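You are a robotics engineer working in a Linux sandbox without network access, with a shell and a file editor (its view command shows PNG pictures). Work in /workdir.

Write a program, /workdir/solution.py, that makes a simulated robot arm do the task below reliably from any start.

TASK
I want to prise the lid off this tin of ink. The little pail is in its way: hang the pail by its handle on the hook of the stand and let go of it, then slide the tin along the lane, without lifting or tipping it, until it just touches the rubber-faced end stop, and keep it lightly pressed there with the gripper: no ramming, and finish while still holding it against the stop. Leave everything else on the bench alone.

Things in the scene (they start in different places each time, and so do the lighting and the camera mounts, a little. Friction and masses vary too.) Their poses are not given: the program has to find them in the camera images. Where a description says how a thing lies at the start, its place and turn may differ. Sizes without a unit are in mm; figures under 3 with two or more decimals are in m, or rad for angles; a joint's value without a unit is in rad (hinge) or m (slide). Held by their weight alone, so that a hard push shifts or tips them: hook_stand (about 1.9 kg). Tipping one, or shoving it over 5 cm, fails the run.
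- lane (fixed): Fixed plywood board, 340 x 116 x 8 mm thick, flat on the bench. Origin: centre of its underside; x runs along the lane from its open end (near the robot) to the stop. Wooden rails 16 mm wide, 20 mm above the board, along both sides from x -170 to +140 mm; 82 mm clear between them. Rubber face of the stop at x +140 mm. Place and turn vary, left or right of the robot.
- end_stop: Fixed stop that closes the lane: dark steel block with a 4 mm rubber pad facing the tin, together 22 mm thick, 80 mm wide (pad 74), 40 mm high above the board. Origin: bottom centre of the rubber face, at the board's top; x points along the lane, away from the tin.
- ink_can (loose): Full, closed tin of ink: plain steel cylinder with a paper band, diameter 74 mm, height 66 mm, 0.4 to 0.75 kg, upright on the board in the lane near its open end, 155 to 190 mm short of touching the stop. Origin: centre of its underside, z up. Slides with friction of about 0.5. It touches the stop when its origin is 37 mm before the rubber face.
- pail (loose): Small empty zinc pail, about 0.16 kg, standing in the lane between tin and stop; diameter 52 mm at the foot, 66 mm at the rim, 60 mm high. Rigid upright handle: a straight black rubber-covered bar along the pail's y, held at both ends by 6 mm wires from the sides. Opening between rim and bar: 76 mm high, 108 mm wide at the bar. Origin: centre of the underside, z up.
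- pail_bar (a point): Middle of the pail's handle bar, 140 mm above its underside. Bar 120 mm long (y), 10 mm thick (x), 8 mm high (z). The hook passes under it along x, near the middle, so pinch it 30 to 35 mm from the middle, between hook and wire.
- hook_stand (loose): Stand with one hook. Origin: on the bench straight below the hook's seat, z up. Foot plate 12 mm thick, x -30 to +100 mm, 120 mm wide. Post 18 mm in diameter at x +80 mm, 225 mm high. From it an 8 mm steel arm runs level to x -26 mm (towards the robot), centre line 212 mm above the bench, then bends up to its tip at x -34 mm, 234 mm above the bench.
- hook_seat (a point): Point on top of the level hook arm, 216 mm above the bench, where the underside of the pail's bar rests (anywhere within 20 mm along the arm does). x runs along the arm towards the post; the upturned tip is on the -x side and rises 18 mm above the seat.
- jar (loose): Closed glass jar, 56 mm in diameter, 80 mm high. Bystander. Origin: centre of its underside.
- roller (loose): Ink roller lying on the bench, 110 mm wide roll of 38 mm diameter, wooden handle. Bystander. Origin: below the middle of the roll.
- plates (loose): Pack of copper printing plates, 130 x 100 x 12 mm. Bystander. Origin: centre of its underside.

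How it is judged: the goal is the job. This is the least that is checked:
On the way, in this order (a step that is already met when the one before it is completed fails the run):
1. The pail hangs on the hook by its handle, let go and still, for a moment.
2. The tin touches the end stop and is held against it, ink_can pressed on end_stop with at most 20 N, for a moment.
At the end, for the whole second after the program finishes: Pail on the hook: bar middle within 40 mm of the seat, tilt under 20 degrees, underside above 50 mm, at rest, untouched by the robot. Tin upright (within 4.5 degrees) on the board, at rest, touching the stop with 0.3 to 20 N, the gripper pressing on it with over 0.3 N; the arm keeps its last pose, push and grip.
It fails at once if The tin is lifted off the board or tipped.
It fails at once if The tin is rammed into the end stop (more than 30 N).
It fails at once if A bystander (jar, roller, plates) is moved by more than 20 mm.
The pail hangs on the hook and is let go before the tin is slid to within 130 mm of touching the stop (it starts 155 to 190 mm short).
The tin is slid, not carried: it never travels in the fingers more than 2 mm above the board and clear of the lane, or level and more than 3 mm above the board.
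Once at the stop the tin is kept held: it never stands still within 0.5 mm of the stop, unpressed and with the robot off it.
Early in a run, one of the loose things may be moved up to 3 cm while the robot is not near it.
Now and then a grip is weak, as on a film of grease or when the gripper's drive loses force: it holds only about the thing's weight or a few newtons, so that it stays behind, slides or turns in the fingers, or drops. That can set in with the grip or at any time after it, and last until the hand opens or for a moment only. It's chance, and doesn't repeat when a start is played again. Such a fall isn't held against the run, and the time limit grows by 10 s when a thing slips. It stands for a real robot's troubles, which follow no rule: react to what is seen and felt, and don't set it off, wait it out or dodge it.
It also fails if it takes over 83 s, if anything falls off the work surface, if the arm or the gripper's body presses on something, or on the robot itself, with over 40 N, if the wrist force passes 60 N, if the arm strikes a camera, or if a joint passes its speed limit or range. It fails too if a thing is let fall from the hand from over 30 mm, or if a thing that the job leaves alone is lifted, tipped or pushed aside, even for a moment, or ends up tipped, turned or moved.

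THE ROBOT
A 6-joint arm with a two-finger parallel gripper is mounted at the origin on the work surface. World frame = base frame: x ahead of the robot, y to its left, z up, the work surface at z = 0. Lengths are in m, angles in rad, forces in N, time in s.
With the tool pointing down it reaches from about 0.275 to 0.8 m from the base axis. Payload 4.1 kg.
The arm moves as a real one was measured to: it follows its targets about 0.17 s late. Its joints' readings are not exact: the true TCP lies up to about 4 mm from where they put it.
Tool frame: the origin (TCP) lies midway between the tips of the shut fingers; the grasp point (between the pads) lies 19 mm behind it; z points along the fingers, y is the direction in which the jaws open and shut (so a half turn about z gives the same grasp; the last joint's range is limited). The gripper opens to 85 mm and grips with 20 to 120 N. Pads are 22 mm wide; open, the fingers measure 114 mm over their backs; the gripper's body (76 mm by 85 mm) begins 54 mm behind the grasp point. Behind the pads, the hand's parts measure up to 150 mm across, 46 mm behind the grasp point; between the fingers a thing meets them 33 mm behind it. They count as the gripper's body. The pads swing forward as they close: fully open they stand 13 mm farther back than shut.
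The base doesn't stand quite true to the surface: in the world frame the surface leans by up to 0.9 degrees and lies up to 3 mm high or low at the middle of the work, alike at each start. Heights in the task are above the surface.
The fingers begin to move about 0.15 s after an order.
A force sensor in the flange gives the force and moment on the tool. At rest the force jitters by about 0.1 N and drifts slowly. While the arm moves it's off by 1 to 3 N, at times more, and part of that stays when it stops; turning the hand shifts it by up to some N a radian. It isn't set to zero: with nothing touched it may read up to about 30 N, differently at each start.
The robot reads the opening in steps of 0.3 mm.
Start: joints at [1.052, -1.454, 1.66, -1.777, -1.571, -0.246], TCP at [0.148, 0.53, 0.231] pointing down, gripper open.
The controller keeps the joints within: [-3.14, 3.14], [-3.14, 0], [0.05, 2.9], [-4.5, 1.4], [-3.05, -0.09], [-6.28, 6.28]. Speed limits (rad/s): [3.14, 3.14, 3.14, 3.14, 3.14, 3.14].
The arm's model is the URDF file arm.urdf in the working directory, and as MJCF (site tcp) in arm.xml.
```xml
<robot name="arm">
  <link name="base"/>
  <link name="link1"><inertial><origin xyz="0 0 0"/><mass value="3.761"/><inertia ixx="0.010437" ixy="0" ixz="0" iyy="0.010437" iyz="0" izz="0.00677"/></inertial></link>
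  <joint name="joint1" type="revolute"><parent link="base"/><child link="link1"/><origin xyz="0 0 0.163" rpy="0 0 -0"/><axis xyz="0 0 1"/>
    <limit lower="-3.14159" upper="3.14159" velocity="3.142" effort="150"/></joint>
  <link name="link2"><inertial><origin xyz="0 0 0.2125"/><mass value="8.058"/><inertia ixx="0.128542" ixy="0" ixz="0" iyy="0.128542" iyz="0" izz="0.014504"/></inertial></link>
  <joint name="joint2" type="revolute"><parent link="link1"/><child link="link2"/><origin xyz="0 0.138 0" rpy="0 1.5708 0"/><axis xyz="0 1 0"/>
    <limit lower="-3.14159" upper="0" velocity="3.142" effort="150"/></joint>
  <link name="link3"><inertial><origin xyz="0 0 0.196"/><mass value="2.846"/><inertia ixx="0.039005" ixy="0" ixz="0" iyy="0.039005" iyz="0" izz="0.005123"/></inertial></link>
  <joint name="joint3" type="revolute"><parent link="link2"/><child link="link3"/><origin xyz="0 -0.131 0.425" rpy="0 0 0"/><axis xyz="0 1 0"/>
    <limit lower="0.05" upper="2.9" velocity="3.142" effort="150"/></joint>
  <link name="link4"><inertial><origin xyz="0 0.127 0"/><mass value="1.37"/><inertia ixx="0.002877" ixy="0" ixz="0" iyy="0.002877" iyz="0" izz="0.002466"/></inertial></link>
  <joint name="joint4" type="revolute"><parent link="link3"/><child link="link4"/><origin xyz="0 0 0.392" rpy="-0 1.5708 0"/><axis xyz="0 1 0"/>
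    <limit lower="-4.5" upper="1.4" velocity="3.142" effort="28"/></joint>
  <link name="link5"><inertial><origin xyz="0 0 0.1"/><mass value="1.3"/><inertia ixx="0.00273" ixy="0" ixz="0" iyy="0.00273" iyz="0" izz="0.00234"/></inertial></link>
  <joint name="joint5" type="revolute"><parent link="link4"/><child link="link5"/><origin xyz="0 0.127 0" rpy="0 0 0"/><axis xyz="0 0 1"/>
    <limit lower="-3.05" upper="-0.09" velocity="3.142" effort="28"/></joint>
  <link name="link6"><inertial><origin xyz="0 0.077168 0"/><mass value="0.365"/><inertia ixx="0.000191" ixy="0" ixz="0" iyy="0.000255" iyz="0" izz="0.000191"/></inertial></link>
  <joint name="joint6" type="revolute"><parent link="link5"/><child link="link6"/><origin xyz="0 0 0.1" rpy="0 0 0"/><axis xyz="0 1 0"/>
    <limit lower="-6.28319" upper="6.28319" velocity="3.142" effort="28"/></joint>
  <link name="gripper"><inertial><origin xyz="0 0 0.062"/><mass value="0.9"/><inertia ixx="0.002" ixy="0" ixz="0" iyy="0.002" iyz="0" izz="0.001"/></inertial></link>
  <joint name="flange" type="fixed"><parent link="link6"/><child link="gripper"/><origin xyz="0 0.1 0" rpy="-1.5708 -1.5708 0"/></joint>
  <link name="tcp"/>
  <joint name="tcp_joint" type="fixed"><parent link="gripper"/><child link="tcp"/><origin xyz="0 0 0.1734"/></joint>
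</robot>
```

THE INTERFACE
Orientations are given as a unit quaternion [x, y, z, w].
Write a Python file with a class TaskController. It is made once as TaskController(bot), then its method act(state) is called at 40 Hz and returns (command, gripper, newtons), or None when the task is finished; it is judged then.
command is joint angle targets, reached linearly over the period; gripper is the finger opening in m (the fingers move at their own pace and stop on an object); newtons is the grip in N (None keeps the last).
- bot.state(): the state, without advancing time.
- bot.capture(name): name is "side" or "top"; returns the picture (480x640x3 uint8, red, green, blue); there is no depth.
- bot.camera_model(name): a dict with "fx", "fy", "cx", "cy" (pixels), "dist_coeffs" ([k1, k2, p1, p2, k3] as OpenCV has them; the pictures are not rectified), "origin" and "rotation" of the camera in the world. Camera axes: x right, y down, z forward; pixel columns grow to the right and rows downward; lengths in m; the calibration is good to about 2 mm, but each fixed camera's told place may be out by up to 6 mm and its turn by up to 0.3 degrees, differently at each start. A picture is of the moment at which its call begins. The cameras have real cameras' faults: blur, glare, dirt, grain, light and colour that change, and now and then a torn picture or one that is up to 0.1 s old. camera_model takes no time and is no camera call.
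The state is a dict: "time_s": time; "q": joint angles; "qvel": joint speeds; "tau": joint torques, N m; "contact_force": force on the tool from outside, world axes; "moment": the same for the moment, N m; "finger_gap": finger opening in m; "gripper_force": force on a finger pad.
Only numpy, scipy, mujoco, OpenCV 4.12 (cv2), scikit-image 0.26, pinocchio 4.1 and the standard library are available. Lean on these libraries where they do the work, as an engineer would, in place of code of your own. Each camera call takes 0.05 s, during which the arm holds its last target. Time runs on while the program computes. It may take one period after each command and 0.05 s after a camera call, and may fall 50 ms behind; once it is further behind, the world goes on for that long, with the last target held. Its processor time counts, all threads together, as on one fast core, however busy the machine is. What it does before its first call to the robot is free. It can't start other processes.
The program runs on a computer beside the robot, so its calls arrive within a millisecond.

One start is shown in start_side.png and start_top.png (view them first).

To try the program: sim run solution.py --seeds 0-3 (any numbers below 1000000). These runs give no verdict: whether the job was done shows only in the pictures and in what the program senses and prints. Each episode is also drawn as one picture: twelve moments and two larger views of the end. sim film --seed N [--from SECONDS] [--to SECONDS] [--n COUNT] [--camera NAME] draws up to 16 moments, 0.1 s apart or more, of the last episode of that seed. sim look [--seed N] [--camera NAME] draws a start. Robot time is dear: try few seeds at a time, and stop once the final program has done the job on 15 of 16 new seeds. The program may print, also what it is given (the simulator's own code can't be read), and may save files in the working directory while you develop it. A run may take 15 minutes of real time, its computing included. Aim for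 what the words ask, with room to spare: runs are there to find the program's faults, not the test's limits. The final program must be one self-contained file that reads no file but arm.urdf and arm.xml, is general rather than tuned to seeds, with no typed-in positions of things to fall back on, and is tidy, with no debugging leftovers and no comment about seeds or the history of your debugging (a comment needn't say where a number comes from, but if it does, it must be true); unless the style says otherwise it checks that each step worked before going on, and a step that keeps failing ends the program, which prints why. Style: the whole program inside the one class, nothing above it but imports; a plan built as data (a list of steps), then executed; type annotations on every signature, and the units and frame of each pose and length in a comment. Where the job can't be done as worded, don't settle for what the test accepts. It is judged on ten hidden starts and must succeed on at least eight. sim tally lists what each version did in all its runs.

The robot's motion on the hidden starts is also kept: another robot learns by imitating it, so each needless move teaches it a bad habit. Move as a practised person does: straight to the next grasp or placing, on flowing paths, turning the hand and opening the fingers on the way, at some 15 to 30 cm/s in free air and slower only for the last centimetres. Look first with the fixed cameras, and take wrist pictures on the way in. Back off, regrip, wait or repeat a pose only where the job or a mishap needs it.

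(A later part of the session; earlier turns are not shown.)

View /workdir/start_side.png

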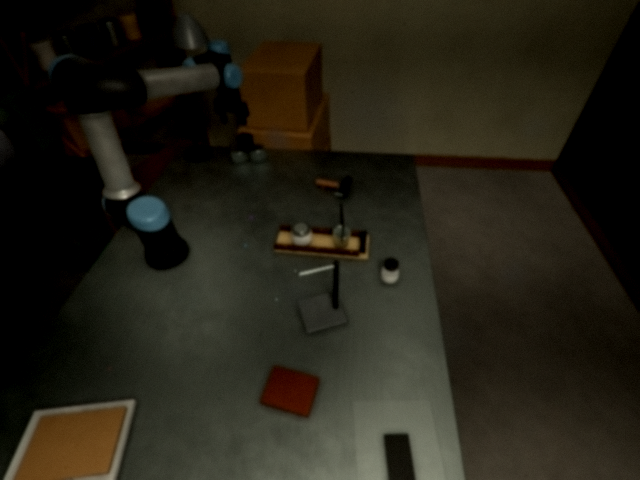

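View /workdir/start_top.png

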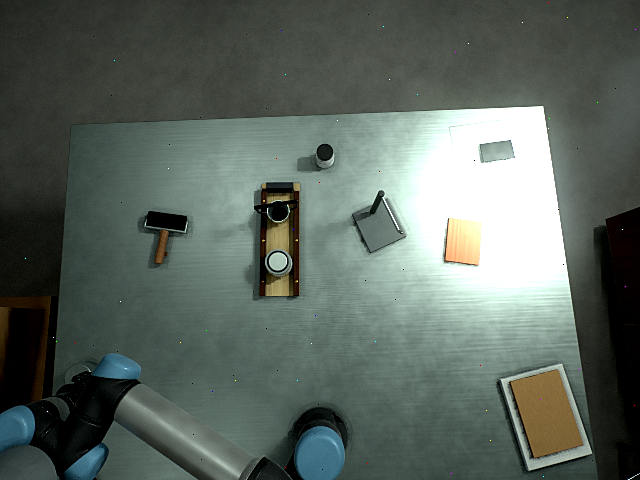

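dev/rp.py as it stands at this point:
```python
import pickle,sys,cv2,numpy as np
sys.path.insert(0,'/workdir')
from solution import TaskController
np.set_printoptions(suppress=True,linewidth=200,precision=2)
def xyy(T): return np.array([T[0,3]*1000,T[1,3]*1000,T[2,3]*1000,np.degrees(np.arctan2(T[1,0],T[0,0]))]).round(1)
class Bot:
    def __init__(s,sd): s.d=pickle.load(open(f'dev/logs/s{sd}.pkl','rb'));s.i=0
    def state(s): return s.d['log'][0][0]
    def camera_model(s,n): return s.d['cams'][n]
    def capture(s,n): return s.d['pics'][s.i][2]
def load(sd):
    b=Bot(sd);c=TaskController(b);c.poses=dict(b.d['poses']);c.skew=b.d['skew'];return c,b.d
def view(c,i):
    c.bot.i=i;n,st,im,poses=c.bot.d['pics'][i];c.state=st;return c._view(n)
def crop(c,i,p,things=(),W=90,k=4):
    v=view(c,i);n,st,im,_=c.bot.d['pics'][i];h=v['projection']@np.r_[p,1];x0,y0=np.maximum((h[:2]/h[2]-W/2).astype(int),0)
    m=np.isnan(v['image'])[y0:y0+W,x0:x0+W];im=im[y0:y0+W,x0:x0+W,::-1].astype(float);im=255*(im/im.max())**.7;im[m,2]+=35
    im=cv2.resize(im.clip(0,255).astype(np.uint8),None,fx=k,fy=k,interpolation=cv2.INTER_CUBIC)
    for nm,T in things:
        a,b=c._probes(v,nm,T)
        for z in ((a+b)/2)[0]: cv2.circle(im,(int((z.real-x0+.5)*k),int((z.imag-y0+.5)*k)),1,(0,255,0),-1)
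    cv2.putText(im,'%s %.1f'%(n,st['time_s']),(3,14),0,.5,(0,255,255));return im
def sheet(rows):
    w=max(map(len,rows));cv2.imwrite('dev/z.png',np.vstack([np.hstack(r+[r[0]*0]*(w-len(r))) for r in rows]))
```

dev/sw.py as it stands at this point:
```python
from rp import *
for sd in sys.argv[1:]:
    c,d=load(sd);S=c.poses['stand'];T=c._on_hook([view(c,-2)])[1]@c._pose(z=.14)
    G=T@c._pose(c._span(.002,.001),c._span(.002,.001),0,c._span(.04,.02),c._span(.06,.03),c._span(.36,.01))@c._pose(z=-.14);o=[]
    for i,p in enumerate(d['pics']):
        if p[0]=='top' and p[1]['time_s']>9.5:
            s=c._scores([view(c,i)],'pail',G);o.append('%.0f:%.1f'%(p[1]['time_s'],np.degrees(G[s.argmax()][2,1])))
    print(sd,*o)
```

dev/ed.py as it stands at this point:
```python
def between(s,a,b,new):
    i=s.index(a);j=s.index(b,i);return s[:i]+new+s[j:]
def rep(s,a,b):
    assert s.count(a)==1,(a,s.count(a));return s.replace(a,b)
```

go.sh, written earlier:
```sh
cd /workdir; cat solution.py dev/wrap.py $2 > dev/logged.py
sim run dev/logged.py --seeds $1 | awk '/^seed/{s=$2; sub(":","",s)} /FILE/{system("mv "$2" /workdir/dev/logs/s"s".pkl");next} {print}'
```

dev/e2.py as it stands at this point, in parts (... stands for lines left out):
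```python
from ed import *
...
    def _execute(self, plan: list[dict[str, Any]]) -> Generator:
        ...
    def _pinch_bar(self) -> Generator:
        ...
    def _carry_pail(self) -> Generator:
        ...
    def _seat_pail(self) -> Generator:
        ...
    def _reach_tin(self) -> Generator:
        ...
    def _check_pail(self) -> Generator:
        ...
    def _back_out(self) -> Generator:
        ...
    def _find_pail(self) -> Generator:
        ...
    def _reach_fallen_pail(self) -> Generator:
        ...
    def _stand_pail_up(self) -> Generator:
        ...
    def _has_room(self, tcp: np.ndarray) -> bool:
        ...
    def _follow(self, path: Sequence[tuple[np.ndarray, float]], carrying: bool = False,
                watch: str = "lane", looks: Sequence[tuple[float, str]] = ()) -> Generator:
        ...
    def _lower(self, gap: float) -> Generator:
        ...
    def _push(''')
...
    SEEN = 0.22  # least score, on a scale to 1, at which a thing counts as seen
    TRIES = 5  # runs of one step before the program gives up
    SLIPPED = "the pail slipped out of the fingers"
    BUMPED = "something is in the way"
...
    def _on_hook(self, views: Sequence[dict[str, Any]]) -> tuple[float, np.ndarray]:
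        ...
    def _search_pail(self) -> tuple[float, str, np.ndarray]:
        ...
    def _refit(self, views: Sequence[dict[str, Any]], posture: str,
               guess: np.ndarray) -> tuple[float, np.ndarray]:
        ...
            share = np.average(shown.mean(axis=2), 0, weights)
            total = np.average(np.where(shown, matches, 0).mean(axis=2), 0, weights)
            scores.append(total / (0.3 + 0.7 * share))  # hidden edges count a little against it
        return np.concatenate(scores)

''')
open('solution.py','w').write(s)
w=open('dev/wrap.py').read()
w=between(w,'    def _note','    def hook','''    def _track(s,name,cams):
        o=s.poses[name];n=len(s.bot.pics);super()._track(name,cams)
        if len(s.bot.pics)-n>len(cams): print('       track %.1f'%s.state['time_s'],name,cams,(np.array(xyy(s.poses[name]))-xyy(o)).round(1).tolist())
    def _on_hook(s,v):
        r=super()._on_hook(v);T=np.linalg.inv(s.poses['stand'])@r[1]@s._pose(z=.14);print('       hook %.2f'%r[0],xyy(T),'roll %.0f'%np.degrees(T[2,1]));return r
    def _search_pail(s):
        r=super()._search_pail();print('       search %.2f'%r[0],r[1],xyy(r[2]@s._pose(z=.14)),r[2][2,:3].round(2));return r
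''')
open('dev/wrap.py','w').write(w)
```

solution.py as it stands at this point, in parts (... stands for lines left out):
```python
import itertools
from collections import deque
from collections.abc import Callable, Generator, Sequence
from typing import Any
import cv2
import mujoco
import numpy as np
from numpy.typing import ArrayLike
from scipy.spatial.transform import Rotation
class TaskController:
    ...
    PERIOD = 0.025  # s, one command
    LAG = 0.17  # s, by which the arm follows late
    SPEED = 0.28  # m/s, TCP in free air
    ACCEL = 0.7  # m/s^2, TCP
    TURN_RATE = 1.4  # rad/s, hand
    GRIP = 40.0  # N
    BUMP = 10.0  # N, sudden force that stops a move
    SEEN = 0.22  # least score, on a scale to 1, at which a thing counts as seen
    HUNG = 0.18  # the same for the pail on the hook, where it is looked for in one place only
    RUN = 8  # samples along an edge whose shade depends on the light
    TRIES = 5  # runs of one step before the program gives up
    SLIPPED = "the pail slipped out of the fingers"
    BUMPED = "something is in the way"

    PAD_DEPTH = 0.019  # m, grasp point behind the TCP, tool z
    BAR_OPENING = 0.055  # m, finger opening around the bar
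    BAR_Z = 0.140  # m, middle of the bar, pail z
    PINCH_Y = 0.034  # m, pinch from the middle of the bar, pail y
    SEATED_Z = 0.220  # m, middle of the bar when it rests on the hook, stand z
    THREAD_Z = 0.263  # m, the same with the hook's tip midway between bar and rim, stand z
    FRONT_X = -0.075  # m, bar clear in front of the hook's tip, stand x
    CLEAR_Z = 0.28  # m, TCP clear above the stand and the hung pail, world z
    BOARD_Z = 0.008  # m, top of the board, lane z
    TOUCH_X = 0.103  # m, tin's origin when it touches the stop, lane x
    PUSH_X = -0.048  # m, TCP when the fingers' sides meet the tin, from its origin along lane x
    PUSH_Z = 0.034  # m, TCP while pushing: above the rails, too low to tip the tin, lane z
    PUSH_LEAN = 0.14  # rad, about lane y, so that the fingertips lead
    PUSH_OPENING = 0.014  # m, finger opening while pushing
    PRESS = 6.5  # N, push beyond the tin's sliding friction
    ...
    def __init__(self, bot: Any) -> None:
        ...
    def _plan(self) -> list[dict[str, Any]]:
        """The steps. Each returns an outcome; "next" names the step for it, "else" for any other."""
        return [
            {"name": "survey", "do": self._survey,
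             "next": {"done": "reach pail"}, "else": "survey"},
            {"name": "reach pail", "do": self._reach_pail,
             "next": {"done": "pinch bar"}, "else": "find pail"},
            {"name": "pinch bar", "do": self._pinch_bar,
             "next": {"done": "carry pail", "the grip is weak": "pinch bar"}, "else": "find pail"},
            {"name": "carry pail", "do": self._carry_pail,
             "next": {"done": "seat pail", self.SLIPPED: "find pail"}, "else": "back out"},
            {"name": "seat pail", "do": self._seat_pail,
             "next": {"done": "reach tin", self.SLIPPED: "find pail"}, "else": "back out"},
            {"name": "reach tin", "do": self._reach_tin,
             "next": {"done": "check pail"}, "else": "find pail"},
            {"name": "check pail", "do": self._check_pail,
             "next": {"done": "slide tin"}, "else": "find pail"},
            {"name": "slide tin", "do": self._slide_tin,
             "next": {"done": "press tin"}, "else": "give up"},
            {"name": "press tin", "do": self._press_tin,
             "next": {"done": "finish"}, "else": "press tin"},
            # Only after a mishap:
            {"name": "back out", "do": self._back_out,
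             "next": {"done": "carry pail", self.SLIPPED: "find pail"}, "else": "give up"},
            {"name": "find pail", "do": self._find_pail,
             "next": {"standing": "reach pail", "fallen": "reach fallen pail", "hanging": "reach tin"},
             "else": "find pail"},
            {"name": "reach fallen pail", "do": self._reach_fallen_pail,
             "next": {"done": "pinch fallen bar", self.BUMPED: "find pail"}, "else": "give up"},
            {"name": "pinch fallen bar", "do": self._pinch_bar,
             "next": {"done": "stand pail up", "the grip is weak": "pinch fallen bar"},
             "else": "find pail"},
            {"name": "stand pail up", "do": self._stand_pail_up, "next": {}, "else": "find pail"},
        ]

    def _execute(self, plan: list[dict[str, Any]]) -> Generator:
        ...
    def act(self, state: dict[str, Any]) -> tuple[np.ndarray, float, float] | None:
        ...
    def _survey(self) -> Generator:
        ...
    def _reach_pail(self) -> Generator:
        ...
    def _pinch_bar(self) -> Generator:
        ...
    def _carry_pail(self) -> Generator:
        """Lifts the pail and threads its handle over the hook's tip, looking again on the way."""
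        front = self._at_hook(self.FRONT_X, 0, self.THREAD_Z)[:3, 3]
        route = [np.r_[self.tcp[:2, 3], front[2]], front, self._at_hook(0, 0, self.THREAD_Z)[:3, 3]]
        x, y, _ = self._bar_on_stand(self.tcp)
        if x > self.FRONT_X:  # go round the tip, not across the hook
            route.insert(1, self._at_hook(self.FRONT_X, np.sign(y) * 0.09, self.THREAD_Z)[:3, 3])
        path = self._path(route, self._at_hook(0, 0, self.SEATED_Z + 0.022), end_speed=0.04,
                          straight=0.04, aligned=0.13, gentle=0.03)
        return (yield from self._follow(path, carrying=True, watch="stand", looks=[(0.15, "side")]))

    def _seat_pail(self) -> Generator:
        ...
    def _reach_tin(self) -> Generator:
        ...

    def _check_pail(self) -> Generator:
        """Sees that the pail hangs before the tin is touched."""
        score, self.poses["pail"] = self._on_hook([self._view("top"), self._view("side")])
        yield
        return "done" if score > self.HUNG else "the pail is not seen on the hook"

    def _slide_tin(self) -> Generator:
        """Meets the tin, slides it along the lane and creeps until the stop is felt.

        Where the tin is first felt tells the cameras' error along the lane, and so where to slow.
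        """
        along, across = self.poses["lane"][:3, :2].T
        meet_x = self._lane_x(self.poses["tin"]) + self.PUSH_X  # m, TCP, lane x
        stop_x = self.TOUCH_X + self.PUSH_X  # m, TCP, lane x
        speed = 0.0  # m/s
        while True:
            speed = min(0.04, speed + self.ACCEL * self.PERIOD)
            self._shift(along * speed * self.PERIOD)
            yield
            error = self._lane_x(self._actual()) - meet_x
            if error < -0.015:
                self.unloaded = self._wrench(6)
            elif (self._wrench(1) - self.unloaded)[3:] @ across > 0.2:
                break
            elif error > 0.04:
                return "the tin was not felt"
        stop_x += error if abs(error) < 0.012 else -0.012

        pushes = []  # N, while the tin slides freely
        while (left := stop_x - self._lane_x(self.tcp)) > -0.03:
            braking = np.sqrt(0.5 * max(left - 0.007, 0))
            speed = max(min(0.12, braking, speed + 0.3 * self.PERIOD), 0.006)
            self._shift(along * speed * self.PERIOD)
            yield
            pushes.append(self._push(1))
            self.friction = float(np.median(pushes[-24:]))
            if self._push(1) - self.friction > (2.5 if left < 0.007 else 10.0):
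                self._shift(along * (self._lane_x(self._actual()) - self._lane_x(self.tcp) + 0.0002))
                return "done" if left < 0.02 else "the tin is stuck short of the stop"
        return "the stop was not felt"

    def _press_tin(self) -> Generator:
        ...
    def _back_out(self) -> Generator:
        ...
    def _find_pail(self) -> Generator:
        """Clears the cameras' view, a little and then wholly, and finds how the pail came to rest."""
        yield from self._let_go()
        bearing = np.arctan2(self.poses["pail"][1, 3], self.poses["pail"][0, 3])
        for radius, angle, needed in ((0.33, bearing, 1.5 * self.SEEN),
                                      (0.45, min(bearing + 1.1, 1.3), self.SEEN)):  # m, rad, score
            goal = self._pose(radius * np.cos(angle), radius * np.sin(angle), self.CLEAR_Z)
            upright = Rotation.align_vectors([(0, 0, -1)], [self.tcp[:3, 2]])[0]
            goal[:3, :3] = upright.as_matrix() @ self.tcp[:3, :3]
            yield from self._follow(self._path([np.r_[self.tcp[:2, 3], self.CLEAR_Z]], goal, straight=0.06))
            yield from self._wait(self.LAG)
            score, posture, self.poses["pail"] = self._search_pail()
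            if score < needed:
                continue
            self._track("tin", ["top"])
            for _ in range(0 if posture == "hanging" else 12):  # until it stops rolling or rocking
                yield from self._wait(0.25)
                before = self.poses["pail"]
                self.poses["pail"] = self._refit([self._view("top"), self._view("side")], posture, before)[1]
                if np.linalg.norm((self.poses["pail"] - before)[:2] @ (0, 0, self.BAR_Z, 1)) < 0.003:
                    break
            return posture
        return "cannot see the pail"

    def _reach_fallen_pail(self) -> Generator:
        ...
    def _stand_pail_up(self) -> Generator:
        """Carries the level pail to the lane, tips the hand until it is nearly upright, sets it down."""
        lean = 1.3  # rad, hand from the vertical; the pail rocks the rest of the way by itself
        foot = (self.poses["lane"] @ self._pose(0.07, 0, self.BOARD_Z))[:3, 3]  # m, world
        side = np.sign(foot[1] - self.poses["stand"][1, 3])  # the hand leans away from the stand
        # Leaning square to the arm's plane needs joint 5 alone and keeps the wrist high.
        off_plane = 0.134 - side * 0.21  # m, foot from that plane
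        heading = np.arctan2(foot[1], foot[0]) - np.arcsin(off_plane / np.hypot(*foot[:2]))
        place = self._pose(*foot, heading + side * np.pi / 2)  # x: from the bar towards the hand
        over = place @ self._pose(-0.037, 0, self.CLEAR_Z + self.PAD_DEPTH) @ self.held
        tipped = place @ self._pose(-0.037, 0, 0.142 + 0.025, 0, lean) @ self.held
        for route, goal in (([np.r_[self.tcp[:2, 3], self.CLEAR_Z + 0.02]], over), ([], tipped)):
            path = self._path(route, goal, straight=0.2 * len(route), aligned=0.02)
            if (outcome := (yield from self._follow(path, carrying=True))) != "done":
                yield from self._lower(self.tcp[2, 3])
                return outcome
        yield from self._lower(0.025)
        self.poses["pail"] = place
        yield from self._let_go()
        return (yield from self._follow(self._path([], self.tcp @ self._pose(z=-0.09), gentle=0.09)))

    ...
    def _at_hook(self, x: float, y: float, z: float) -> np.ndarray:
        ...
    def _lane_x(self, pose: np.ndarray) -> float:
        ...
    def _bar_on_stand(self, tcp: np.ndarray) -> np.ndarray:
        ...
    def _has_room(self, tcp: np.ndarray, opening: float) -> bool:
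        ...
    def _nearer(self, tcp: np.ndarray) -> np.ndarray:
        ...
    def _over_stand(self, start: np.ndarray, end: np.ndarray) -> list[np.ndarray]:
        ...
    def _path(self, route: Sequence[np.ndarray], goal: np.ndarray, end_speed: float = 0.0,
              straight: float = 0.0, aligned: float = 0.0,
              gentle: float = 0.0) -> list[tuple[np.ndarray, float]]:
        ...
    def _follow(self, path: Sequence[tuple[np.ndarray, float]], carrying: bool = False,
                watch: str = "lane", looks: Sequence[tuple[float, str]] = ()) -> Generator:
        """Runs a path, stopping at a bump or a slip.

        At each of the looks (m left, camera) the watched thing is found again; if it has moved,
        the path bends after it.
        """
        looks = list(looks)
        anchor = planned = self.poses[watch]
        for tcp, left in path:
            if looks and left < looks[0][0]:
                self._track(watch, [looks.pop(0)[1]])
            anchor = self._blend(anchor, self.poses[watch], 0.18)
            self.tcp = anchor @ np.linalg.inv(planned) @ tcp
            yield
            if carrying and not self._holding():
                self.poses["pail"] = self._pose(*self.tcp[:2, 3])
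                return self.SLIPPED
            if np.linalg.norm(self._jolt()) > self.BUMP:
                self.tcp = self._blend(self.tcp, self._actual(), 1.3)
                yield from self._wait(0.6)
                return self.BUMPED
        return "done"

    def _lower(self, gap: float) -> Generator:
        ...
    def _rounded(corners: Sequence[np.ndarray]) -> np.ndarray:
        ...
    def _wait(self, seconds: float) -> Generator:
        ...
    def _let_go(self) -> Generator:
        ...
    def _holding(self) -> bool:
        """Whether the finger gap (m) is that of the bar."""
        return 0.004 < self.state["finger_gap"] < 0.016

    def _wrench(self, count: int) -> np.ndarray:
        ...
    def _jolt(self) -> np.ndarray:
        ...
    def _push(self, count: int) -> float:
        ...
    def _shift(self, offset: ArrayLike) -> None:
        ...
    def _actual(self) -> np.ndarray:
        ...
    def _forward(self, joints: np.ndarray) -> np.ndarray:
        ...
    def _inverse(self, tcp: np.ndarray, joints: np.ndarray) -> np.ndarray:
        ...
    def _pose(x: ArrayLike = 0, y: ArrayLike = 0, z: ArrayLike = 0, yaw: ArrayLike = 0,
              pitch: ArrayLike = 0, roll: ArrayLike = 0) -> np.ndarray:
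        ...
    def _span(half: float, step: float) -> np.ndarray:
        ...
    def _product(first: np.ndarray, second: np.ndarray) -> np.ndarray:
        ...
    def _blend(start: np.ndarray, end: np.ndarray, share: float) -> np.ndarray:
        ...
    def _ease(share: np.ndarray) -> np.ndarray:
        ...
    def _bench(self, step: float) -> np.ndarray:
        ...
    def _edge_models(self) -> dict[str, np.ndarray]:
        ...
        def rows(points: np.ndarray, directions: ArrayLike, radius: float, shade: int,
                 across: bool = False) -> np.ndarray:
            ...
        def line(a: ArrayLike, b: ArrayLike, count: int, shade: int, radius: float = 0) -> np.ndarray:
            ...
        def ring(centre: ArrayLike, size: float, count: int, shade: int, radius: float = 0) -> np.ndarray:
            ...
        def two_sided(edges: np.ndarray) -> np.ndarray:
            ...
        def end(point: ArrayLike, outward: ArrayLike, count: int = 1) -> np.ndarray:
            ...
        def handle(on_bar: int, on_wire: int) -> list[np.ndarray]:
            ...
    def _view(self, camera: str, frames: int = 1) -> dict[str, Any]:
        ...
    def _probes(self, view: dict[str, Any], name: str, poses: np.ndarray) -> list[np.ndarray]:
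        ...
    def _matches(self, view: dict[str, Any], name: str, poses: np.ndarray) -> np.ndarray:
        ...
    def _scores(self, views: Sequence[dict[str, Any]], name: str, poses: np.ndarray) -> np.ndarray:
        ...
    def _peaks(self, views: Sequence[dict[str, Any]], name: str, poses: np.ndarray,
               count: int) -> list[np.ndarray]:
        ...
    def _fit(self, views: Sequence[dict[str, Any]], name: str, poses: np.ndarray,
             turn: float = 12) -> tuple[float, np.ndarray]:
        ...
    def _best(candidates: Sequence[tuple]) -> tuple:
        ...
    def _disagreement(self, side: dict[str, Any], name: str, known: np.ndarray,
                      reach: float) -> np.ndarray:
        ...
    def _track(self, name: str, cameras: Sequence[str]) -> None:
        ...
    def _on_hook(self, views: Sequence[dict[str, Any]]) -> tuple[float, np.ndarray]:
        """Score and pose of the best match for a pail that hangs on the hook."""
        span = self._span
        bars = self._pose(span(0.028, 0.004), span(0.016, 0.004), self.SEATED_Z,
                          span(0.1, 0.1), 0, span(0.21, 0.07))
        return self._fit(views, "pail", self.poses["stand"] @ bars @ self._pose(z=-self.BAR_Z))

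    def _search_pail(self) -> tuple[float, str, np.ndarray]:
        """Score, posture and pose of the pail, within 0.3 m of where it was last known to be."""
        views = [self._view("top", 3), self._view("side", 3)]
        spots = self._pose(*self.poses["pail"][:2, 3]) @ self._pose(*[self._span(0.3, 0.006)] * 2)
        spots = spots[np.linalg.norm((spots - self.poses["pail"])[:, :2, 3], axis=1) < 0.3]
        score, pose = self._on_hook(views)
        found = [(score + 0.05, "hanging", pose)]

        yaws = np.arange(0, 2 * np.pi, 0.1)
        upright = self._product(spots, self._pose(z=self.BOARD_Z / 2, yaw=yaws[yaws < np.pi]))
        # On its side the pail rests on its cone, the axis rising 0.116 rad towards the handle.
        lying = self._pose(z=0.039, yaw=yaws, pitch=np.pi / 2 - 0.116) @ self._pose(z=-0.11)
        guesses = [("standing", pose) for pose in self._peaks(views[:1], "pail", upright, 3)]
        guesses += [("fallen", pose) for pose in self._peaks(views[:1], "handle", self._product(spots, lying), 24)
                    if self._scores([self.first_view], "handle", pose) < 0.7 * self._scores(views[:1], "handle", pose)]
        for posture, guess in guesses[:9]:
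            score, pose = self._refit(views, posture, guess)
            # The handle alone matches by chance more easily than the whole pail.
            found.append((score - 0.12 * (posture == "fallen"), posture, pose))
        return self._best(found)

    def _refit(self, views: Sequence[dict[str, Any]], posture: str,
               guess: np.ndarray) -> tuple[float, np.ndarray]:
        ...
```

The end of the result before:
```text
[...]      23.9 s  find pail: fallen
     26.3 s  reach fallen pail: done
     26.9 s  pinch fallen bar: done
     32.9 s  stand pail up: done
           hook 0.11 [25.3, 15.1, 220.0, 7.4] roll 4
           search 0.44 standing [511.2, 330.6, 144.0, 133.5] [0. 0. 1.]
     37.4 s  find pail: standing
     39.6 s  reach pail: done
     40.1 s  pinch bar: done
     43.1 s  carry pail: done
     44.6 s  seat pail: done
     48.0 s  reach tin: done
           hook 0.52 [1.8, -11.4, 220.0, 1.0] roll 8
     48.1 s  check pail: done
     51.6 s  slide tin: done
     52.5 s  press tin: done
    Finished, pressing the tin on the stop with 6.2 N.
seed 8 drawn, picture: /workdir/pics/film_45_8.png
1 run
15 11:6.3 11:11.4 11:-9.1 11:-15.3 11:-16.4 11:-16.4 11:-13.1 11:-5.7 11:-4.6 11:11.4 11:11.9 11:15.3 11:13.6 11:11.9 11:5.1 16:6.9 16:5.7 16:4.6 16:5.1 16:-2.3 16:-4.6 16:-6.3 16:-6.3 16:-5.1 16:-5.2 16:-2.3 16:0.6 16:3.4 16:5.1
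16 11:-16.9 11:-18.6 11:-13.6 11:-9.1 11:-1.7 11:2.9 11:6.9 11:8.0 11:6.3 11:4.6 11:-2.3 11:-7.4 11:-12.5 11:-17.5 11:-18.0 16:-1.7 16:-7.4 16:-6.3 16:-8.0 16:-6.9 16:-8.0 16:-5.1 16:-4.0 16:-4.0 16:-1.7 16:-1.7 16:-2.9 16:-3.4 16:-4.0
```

```bash
cd /workdir; cat > dev/sw.py <<'E'
from rp import *
for sd in sys.argv[1:]:
    c,d=load(sd);S=c.poses['stand'];T=c._on_hook([view(c,-2)])[1]@c._pose(z=.14)
    rs=c._span(.3,.002);G=T@c._pose(roll=rs)@c._pose(z=-.14);o=[];ys=c._span(.006,.0002);H=S@c._pose(y=ys);q=[]
    for i in range(-15,-1):
        v=view(c,i);o.append(rs[c._scores([v],'pail',G).argmax()]*80);q.append(ys[c._scores([v],'stand',H).argmax()]*1e3)
    print(sd,'rim mm',(o-np.mean(o)).round(1),'\n   stand',(q-np.mean(q)).round(1))
E
python dev/sw.py 2 3 4 5 6 7 15 16; sim film --seed 8 --from 15.5 --to 19.5 --n 12; python dev/plot.py 8:12:20 8:27:34
```

View /workdir/dev/z.png

```text
2 rim mm [ 0.4 -0.6 -0.1  0.2 -0.1 -1.1  0.7  0.7  0.2  0.4  0.7 -0.4 -0.6 -0.6] 
   stand [ 0.   0.   0.   0.   0.2 -0.2 -0.2 -0.2  0.  -0.2  0.   0.   0.   0. ]
3 rim mm [0. 0. 0. 0. 0. 0. 0. 0. 0. 0. 0. 0. 0. 0.] 
   stand [-0. -0. -0. -0. -0. -0. -0. -0. -0. -0. -0. -0. -0. -0.]
4 rim mm [-0.1  0.2  0.1 -0.1  0.2 -0.1 -0.1 -0.1 -0.1 -0.1 -0.1 -0.1 -0.1  0.2] 
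   stand [0. 0. 0. 0. 0. 0. 0. 0. 0. 0. 0. 0. 0. 0.]
5 rim mm [ 0.  -0.1  0.   0.   0.   0.   0.   0.  -0.1  0.   0.   0.   0.   0. ] 
   stand [0. 0. 0. 0. 0. 0. 0. 0. 0. 0. 0. 0. 0. 0.]
6 rim mm [-0.3  0.2 -0.   0.2 -0.   0.2 -0.3 -0.3  0.2 -0.  -0.   0.2 -0.   0.2] 
   stand [-0.  -0.  -0.  -0.   0.2  0.2 -0.  -0.  -0.   0.2 -0.  -0.  -0.  -0. ]
7 rim mm [0. 0. 0. 0. 0. 0. 0. 0. 0. 0. 0. 0. 0. 0.] 
   stand [-0. -0. -0. -0. -0. -0. -0. -0. -0. -0. -0. -0. -0. -0.]
15 rim mm [ 7.9  7.5  5.6  6.4 -1.6 -5.1 -8.1 -8.1 -8.1 -5.6 -2.7  1.   4.5  6.4] 
   stand [-0.2 -0.  -0.  -0.  -0.  -0.   0.2 -0.  -0.  -0.  -0.  -0.  -0.  -0. ]
16 rim mm [ 2.  -2.4 -3.5 -3.8 -3.5 -1.9 -0.4  0.7  2.   2.9  2.9  2.8  1.6  0.7] 
   stand [ 0.1  0.3 -1.9  0.1  0.1  0.1  0.1  0.1  0.1  0.1  0.1  0.1  0.1  0.1]
picture: /workdir/pics/part_1_8.png
```

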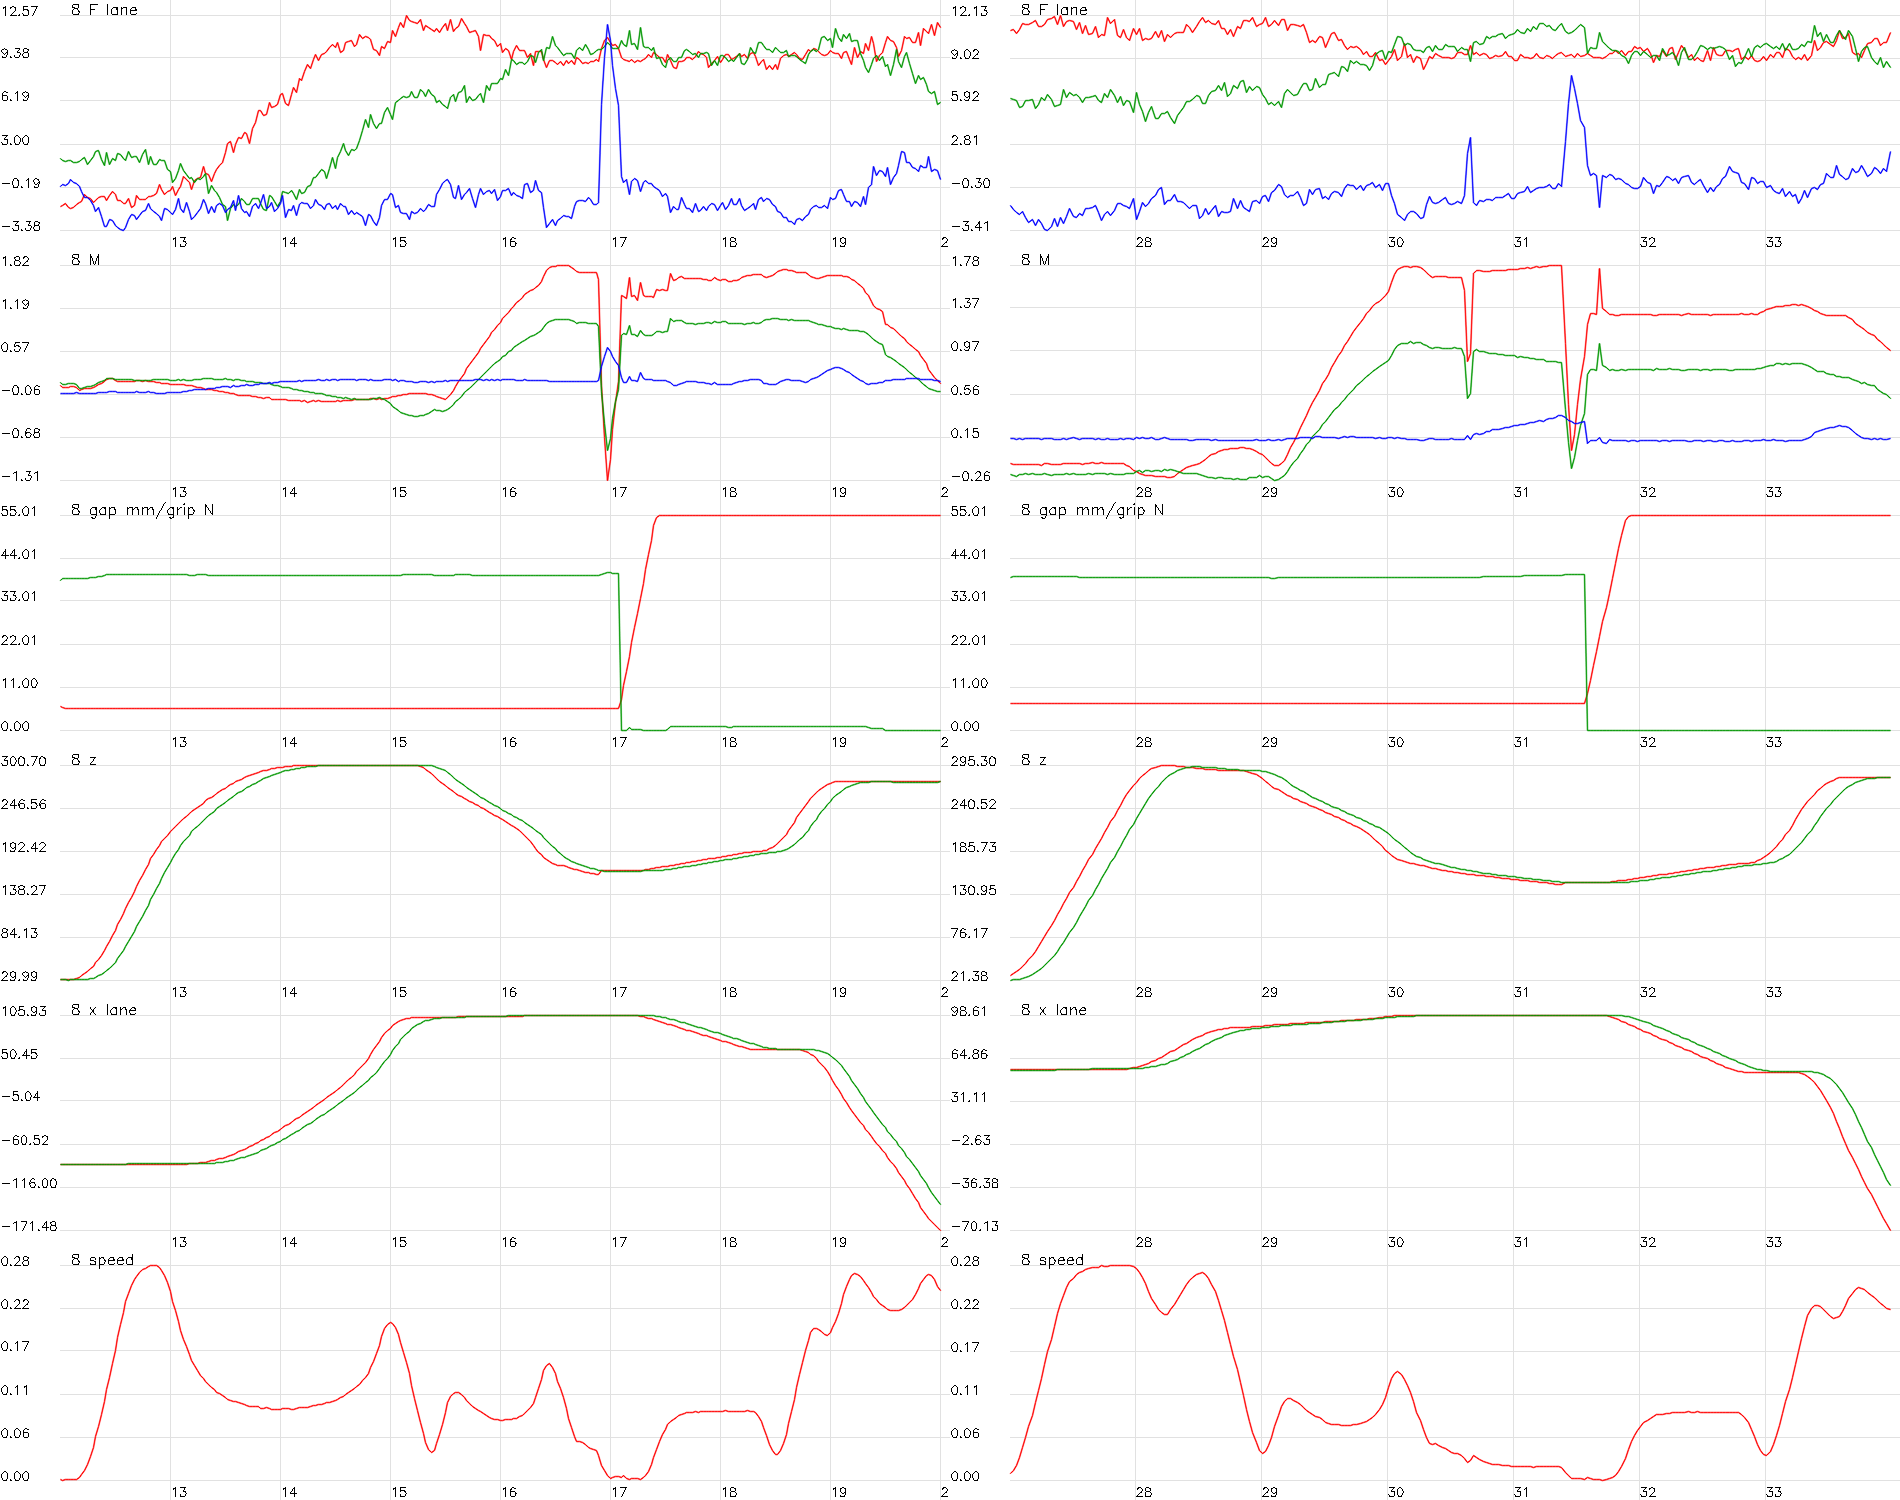

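```bash
cd /workdir; cat > dev/e5.py <<'E'
from ed import *
s=open('solution.py').read()
s=between(s,'        """Sees that the pail hangs','    def _slide_tin','''        """Sees that the pail hangs still before the tin is touched, and waits if it swings."""
        views = [self._view("side"), self._view("top")]
        score, self.poses["pail"] = self._on_hook(views)
        if score < self.HUNG:
            return "the pail is not seen on the hook"
        hidden = np.isnan(self._matches(views[1], "pail", self.poses["pail"])).mean() > 0.5
        view = views[0 if hidden else 1]
        unrest = 0  # calm looks still owed
        for _ in range(60):
            unrest = min(unrest + 1, 3) if self._swing(view) > 0.025 else unrest - 1
            if unrest <= 0:
                return "done"
            yield
            view = self._view(view["camera"])
        return "the pail keeps swinging"

''')
s=rep(s,'    def _search_pail','''    def _swing(self, first: dict[str, Any]) -> float:
        """Angle (rad) through which the hung pail swings in a view and the next few like it."""
        views = [first] + [self._view(first["camera"]) for _ in range(5)]
        rolls = self._span(0.4, 0.003)
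        poses = (self.poses["pail"] @ self._pose(z=self.BAR_Z, roll=rolls)
                 @ self._pose(z=-self.BAR_Z))
        angles = [rolls[self._scores([view], "pail", poses).argmax()] for view in views]
        return float(np.ptp(np.convolve(angles, (0.5, 0.5), "valid")))

    def _search_pail''')
s=rep(s,'''{"done": "slide tin"}, "else": "find pail"}''','''{"done": "slide tin", "the pail keeps swinging": "give up"},
             "else": "find pail"}''')
s=rep(s,'''{"done": "pinch bar"}, "else": "find pail"}''','''{"done": "pinch bar", self.BUMPED: "find pail"}, "else": "give up"}''')
s=between(s,'        """Carries the level pail','        side = np.sign','''        """Carries the lying pail to the bench beside the lane, tips it upright, sets it down."""
        lean = 1.3  # rad, hand from the vertical; the pail rocks the rest of the way by itself
        stand_y = (np.linalg.inv(self.poses["lane"]) @ self.poses["stand"])[1, 3]  # m, lane y
        foot = self.poses["lane"][:3] @ (0, np.clip(stand_y / 2, -0.13, 0.13), 0, 1)  # m, world
''')
s=rep(s,'''            if carrying and not self._holding():
                self.poses["pail"] = self._pose(*self.tcp[:2, 3])
                return self.SLIPPED''','''            if carrying:
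                self.poses["pail"] = self._pose(*self.tcp[:2, 3])  # where it would fall
                if not self._holding():
                    return self.SLIPPED''')
s=rep(s,'''            elif (self._wrench(1) - self.unloaded)[3:] @ across > 0.2:
                break
            elif error > 0.04:
                return "the tin was not felt"
        stop_x += error if abs(error) < 0.012 else -0.012
''','''            elif (self._wrench(1) - self.unloaded)[3:] @ across > 0.2 or error > 0.02:  # N m; m
                break
        stop_x += error if abs(error) < 0.012 else -0.015  # in doubt, slow down early
''')
s=rep(s,'> -0.03:','> -0.035:')
s=rep(s,'return 0.004 <','return 0.003 <')
s=rep(s,'FRONT_X = -0.075','FRONT_X = -0.080');s=rep(s,'[(0.15, "side")]','[(0.18, "side")]')
s=rep(s,'''            yield from self._wait(self.LAG)
''','''            yield from self._wait(self.LAG)
            self._track("stand", ["top", "side"])
''')
open('solution.py','w').write(s)
w=open('dev/wrap.py').read()
w=rep(w,'    def hook','''    def _swing(s,v):
        r=super()._swing(v);print('[%s %.2f %.3f]'%(v['camera'],np.isnan(s._matches(v,'pail',s.poses['pail'])).mean(),r),end='');return r
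    def hook''')
open('dev/wrap.py','w').write(w)
E
python dev/e5.py; bash dev/go.sh 17-18 dev/watch.py;bash dev/go.sh 11 dev/watch.py;bash dev/go.sh 22-23 dev/watch.py; bash dev/go.sh 15 dev/tilt.py; bash dev/go.sh 13 dev/drop.py; bash dev/go.sh 21 dev/drop.py; python dev/sw.py 17 18 11 22 23 15
```

```text
seed 17: ran (18.52 s, 0.17 s of it while the program computed)
  peaks (forces smoothed over 0.04 s; joint_speed as a share of its limit): {'wrist_N': 13.27, 'joint_speed': 0.3}
  printed:
    {'tin': [477.4, 140.8, 8.0, 0.0], 'lane': [561.6, 135.9, 0.0, -4.5], 'pail': [631.9, 131.8, 8.0, -0.9], 'stand': [527.3, -166.1, 0.0, 7.2]}
      0.5 s  survey: done
      3.6 s  reach pail: done
           track 3.7 stand ['top', 'side'] [-2.0, -17.9, 0.0, 1.1]
      4.2 s  pinch bar: done
      6.9 s  carry pail: done
      8.4 s  seat pail: done
     11.1 s  reach tin: done
           hook 0.42 [-2.2, -1.3, 220.0, 2.1] roll 0
    [top 0.00 0.003] 11.1 s  check pail: done
     15.6 s  slide tin: done
     16.5 s  press tin: done
    Finished, pressing the tin on the stop with 6.1 N.
seed 18: ran (27.16 s, 2.23 s of it while the program computed)
  peaks (forces smoothed over 0.04 s; joint_speed as a share of its limit): {'wrist_N': 12.09, 'joint_speed': 0.63}
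  printed:
    {'tin': [448.5, -143.7, 8.0, 0.0], 'lane': [527.4, -162.2, 0.0, -14.3], 'pail': [592.8, -178.0, 8.0, -1.9], 'stand': [452.1, 129.8, 0.0, 2.9]}
      0.5 s  survey: done
      4.4 s  reach pail: done
           track 4.5 stand ['top', 'side'] [2.6, 33.2, 0.0, -2.4]
      5.0 s  pinch bar: done
      5.4 s  carry pail: the pail slipped out of the fingers
           hook 0.04 [-30.8, 11.3, 220.0, 9.5] roll -8
           search 0.39 standing [596.4, -173.0, 144.0, 178.6] [0. 0. 1.]
     10.4 s  find pail: standing
     12.5 s  reach pail: done
     13.0 s  pinch bar: done
     15.9 s  carry pail: done
     17.1 s  seat pail: done
     19.9 s  reach tin: done
           hook 0.36 [3.5, 2.0, 220.0, -0.3] roll -4
    [top 0.00 0.000] 19.9 s  check pail: done
     24.2 s  slide tin: done
     25.1 s  press tin: done
    Finished, pressing the tin on the stop with 6.1 N.
seed 17 drawn, picture: /workdir/pics/film_47_17.png
seed 18 drawn, picture: /workdir/pics/film_47_18.png
2 run
seed 11: ran (17.26 s, 0.18 s of it while the program computed)
  peaks (forces smoothed over 0.04 s; joint_speed as a share of its limit): {'wrist_N': 9.52, 'joint_speed': 0.34}
  printed:
    {'tin': [451.8, 132.1, 8.0, 0.0], 'lane': [515.6, 114.3, 0.0, -16.2], 'pail': [557.2, 99.1, 8.0, -8.1], 'stand': [458.1, -92.4, 0.0, -7.9]}
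      0.5 s  survey: done
      3.5 s  reach pail: done
           track 3.6 stand ['top', 'side'] [-8.0, 22.9, 0.0, 1.0]
      4.1 s  pinch bar: done
      6.4 s  carry pail: done
      7.7 s  seat pail: done
     10.3 s  reach tin: done
           hook 0.27 [0.2, -4.0, 220.0, 1.0] roll 4
    [top 0.00 0.000] 10.3 s  check pail: done
     14.3 s  slide tin: done
     15.2 s  press tin: done
    Finished, pressing the tin on the stop with 6.0 N.
seed 11 drawn, picture: /workdir/pics/film_48_11.png
1 run
seed 22: ran (18.45 s, 0.23 s of it while the program computed)
  peaks (forces smoothed over 0.04 s; joint_speed as a share of its limit): {'wrist_N': 10.37, 'joint_speed': 0.61}
  printed:
    {'tin': [377.4, -263.3, 8.0, 0.0], 'lane': [446.2, -257.7, 0.0, 5.0], 'pail': [491.8, -256.4, 8.0, 2.8], 'stand': [580.3, 72.2, 0.0, 8.6]}
      0.5 s  survey: done
      4.4 s  reach pail: done
           track 4.4 stand ['top', 'side'] [17.1, -10.9, 0.0, 0.3]
      5.0 s  pinch bar: done
      7.3 s  carry pail: done
      8.2 s  seat pail: done
     11.4 s  reach tin: done
           hook 0.53 [0.1, 0.5, 220.0, -1.0] roll 0
    [top 0.00 0.002] 11.4 s  check pail: done
     15.4 s  slide tin: done
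     16.3 s  press tin: done
    Finished, pressing the tin on the stop with 6.1 N.
seed 23: ran (17.89 s, 0.24 s of it while the program computed)
  peaks (forces smoothed over 0.04 s; joint_speed as a share of its limit): {'wrist_N': 13.88, 'joint_speed': 0.32}
  printed:
    {'tin': [483.1, 152.1, 8.0, 0.0], 'lane': [552.4, 135.7, 0.0, -13.5], 'pail': [602.0, 122.1, 8.0, -12.5], 'stand': [551.0, -137.5, 0.0, -5.7]}
      0.5 s  survey: done
      3.6 s  reach pail: done
           track 3.6 stand ['top', 'side'] [11.0, -21.5, 0.0, 0.3]
      4.2 s  pinch bar: done
      6.6 s  carry pail: done
      7.9 s  seat pail: done
     10.7 s  reach tin: done
           hook 0.39 [-3.1, 0.6, 220.0, 0.3] roll 0
    [top 0.00 0.000] 10.7 s  check pail: done
     14.9 s  slide tin: done
     15.8 s  press tin: done
    Finished, pressing the tin on the stop with 6.3 N.
seed 22 drawn, picture: /workdir/pics/film_50_22.png
seed 23 drawn, picture: /workdir/pics/film_50_23.png
2 run
seed 15: stopped at 22.36 s: the program stopped with an error, or used up its computing time (22.36 s, 0.16 s of it while the program computed)
  peaks (forces smoothed over 0.04 s; joint_speed as a share of its limit): {'wrist_N': 11.84, 'joint_speed': 0.62}
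  printed:
    Traceback (most recent call last):
      File "/workdir/dev/logged.py", line 868, in act
    OSError: [Errno 27] File too large
    {'tin': [469.1, 149.9, 8.0, 0.0], 'lane': [522.7, 134.3, 0.0, -15.6], 'pail': [588.6, 112.6, 8.0, -22.6], 'stand': [481.0, -317.2, 0.0, -19.7]}
      0.5 s  survey: done
      3.6 s  reach pail: done
      4.1 s  pinch bar: done
           track 5.9 stand ['side'] [19.0, 16.3, 0.0, -0.4]
      7.1 s  carry pail: done
      8.0 s  seat pail: done
     11.1 s  reach tin: done
           hook 0.48 [1.0, 1.5, 220.0, 0.3] roll -4
    [top 0.00 0.060][top 0.00 0.066][top 0.00 0.072][top 0.00 0.094][top 0.00 0.104][top 0.00 0.106][top 0.00 0.128][top 0.00 0.087][top 0.00 0.110][top 0.00 0.096][top 0.00 0.078][top 0.00 0.065][top 0.00 0.039][top 0.00 0.021][top 0.00 0.010][top 0.00 0.000] 16.8 s  check pail: done
     20.7 s  slide tin: done
     21.6 s  press tin: done
    Finished, pressing the tin on the stop with 6.2 N.
seed 15 drawn, picture: /workdir/pics/film_51_15.png
1 run
seed 13: stopped at 67.59 s: the program stopped with an error, or used up its computing time (67.59 s, 21.09 s of it while the program computed)
  peaks (forces smoothed over 0.04 s; joint_speed as a share of its limit): {'wrist_N': 2.38, 'joint_speed': 0.53}
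  printed:
    Traceback (most recent call last):
      File "/workdir/dev/logged.py", line 868, in act
    OSError: [Errno 27] File too large
    {'tin': [469.8, -120.1, 8.0, 0.0], 'lane': [525.1, -126.6, 0.0, -8.2], 'pail': [573.6, -131.9, 8.0, -6.7], 'stand': [474.1, 229.4, 0.0, -6.8]}
      0.5 s  survey: done
      4.2 s  reach pail: done
           track 4.3 stand ['top', 'side'] [-5.7, -27.3, 0.0, 0.4]
    drop at 5.295166399155278
      4.8 s  pinch bar: done
      5.8 s  carry pail: the pail slipped out of the fingers
           hook 0.06 [11.4, 0.9, 220.0, 8.1] roll 0
           search 0.28 fallen [577.2, -161.0, 48.1, -158.4] [-0.94  0.03  0.34]
           hook 0.04 [-28.6, 0.9, 220.0, 4.7] roll 0
           search 0.27 standing [541.3, -209.6, 144.0, 19.9] [0. 0. 1.]
     15.3 s  find pail: standing
           track 17.9 pail ['side'] [0.0, 0.0, 0.0, 0.0]
     18.9 s  reach pail: done
     19.5 s  pinch bar: the fingers missed the bar
           hook 0.06 [24.0, 8.0, 220.0, -0.0] roll -4
           search 0.27 standing [539.3, -207.6, 144.0, 19.6] [0. 0. 1.]
           hook 0.05 [12.1, -8.5, 220.0, -0.0] roll 8
           search 0.24 standing [461.3, -152.9, 144.0, 92.0] [0. 0. 1.]
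     29.4 s  find pail: standing
     32.2 s  reach pail: done
     32.8 s  pinch bar: the fingers missed the bar
           hook 0.05 [16.5, 10.5, 220.0, 7.4] roll 4
           search 0.22 standing [414.8, -153.4, 144.0, 79.9] [0. 0. 1.]
           hook 0.05 [24.9, 8.1, 220.0, 0.3] roll -4
           search 0.23 standing [406.9, -152.4, 144.0, 81.9] [0. 0. 1.]
     42.0 s  find pail: standing
           track 43.9 pail ['side'] [0.0, 0.0, 0.0, 0.0]
     44.8 s  reach pail: done
     45.5 s  pinch bar: the fingers missed the bar
           hook 0.05 [15.5, -16.1, 220.0, -6.1] roll 0
           search 0.29 fallen [673.4, -130.2, 14.8, -32.5] [-0.95 -0.14  0.27]
           hook 0.05 [8.9, -9.4, 220.0, -1.4] roll -4
           search 0.27 standing [539.8, -208.2, 144.0, 19.1] [0. 0. 1.]
     54.4 s  find pail: standing
     57.4 s  reach pail: done
     58.0 s  pinch bar: the fingers missed the bar
           hook 0.06 [24.6, 8.1, 220.0, -0.3] roll -4
           search 0.24 standing [461.3, -153.5, 144.0, 91.7] [0. 0. 1.]
           hook 0.06 [-27.3, -11.4, 220.0, 6.4] roll 8
           search 0.28 standing [540.3, -208.0, 144.0, 19.3] [0. 0. 1.]
     67.5 s  find pail: standing
    Giving up at 'find pail', try 5: standing.
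seed 13 drawn, picture: /workdir/pics/film_52_13.png
1 run
seed 21: ran (26.56 s, 2.51 s of it while the program computed)
  peaks (forces smoothed over 0.04 s; joint_speed as a share of its limit): {'wrist_N': 9.6, 'joint_speed': 0.56}
  printed:
    {'tin': [421.5, 256.2, 8.0, 0.0], 'lane': [485.4, 241.4, 0.0, -14.1], 'pail': [526.7, 232.6, 8.0, -29.6], 'stand': [438.1, -249.1, 0.0, -17.2]}
      0.5 s  survey: done
      3.2 s  reach pail: done
           track 3.2 stand ['top', 'side'] [15.4, -25.2, 0.0, 0.7]
    drop at 5.365415429799632
      3.7 s  pinch bar: done
      4.2 s  carry pail: the pail slipped out of the fingers
           hook 0.04 [27.0, -4.1, 220.0, -6.8] roll 12
           search 0.40 standing [530.6, 234.5, 144.0, 147.9] [0. 0. 1.]
      9.4 s  find pail: standing
     11.5 s  reach pail: done
     12.1 s  pinch bar: done
     15.2 s  carry pail: done
     17.0 s  seat pail: done
     20.4 s  reach tin: done
           hook 0.39 [2.0, -7.6, 220.0, 1.0] roll 4
    [top 0.00 0.000] 20.4 s  check pail: done
     24.3 s  slide tin: done
     25.3 s  press tin: done
    Finished, pressing the tin on the stop with 6.0 N.
seed 21 drawn, picture: /workdir/pics/film_53_21.png
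1 run
17 rim mm [ 0.   0.   0.   0.   0.   0.   0.   0.   0.   0.   0.  -0.1  0.   0. ] 
   stand [-0.  -0.  -0.   0.2  0.2 -0.   0.2 -0.  -0.  -0.  -0.  -0.  -0.  -0. ]
18 rim mm [-0.  -0.  -0.  -0.  -0.  -0.  -0.  -0.  -0.   0.3 -0.  -0.  -0.  -0. ] 
   stand [ 0.1  0.1  0.1  0.1 -1.9  0.1  0.1  0.1  0.1  0.1  0.1  0.1  0.1  0.1]
11 rim mm [-0. -0. -0. -0. -0. -0. -0. -0. -0. -0. -0. -0. -0. -0.] 
   stand [-0.3  0.1  0.1  0.1  0.1 -0.3  0.1  0.1  0.1  0.1  0.1  0.1 -0.3  0.1]
22 rim mm [ 0.1  0.1  0.1  0.1  0.1 -0.4  0.1  0.1  0.1  0.1  0.1  0.1 -0.4  0.1] 
   stand [0. 0. 0. 0. 0. 0. 0. 0. 0. 0. 0. 0. 0. 0.]
23 rim mm [0. 0. 0. 0. 0. 0. 0. 0. 0. 0. 0. 0. 0. 0.] 
   stand [-0. -0. -0. -0. -0. -0. -0. -0. -0. -0. -0. -0. -0. -0.]
15 rim mm [ 7.9  7.5  5.6  6.4 -1.6 -5.1 -8.1 -8.1 -8.1 -5.6 -2.7  1.   4.5  6.4] 
   stand [-0.2 -0.  -0.  -0.  -0.  -0.   0.2 -0.  -0.  -0.  -0.  -0.  -0.  -0. ]
mv: cannot stat 'for': No such file or directory
mv: cannot stat 'for': No such file or directory
```

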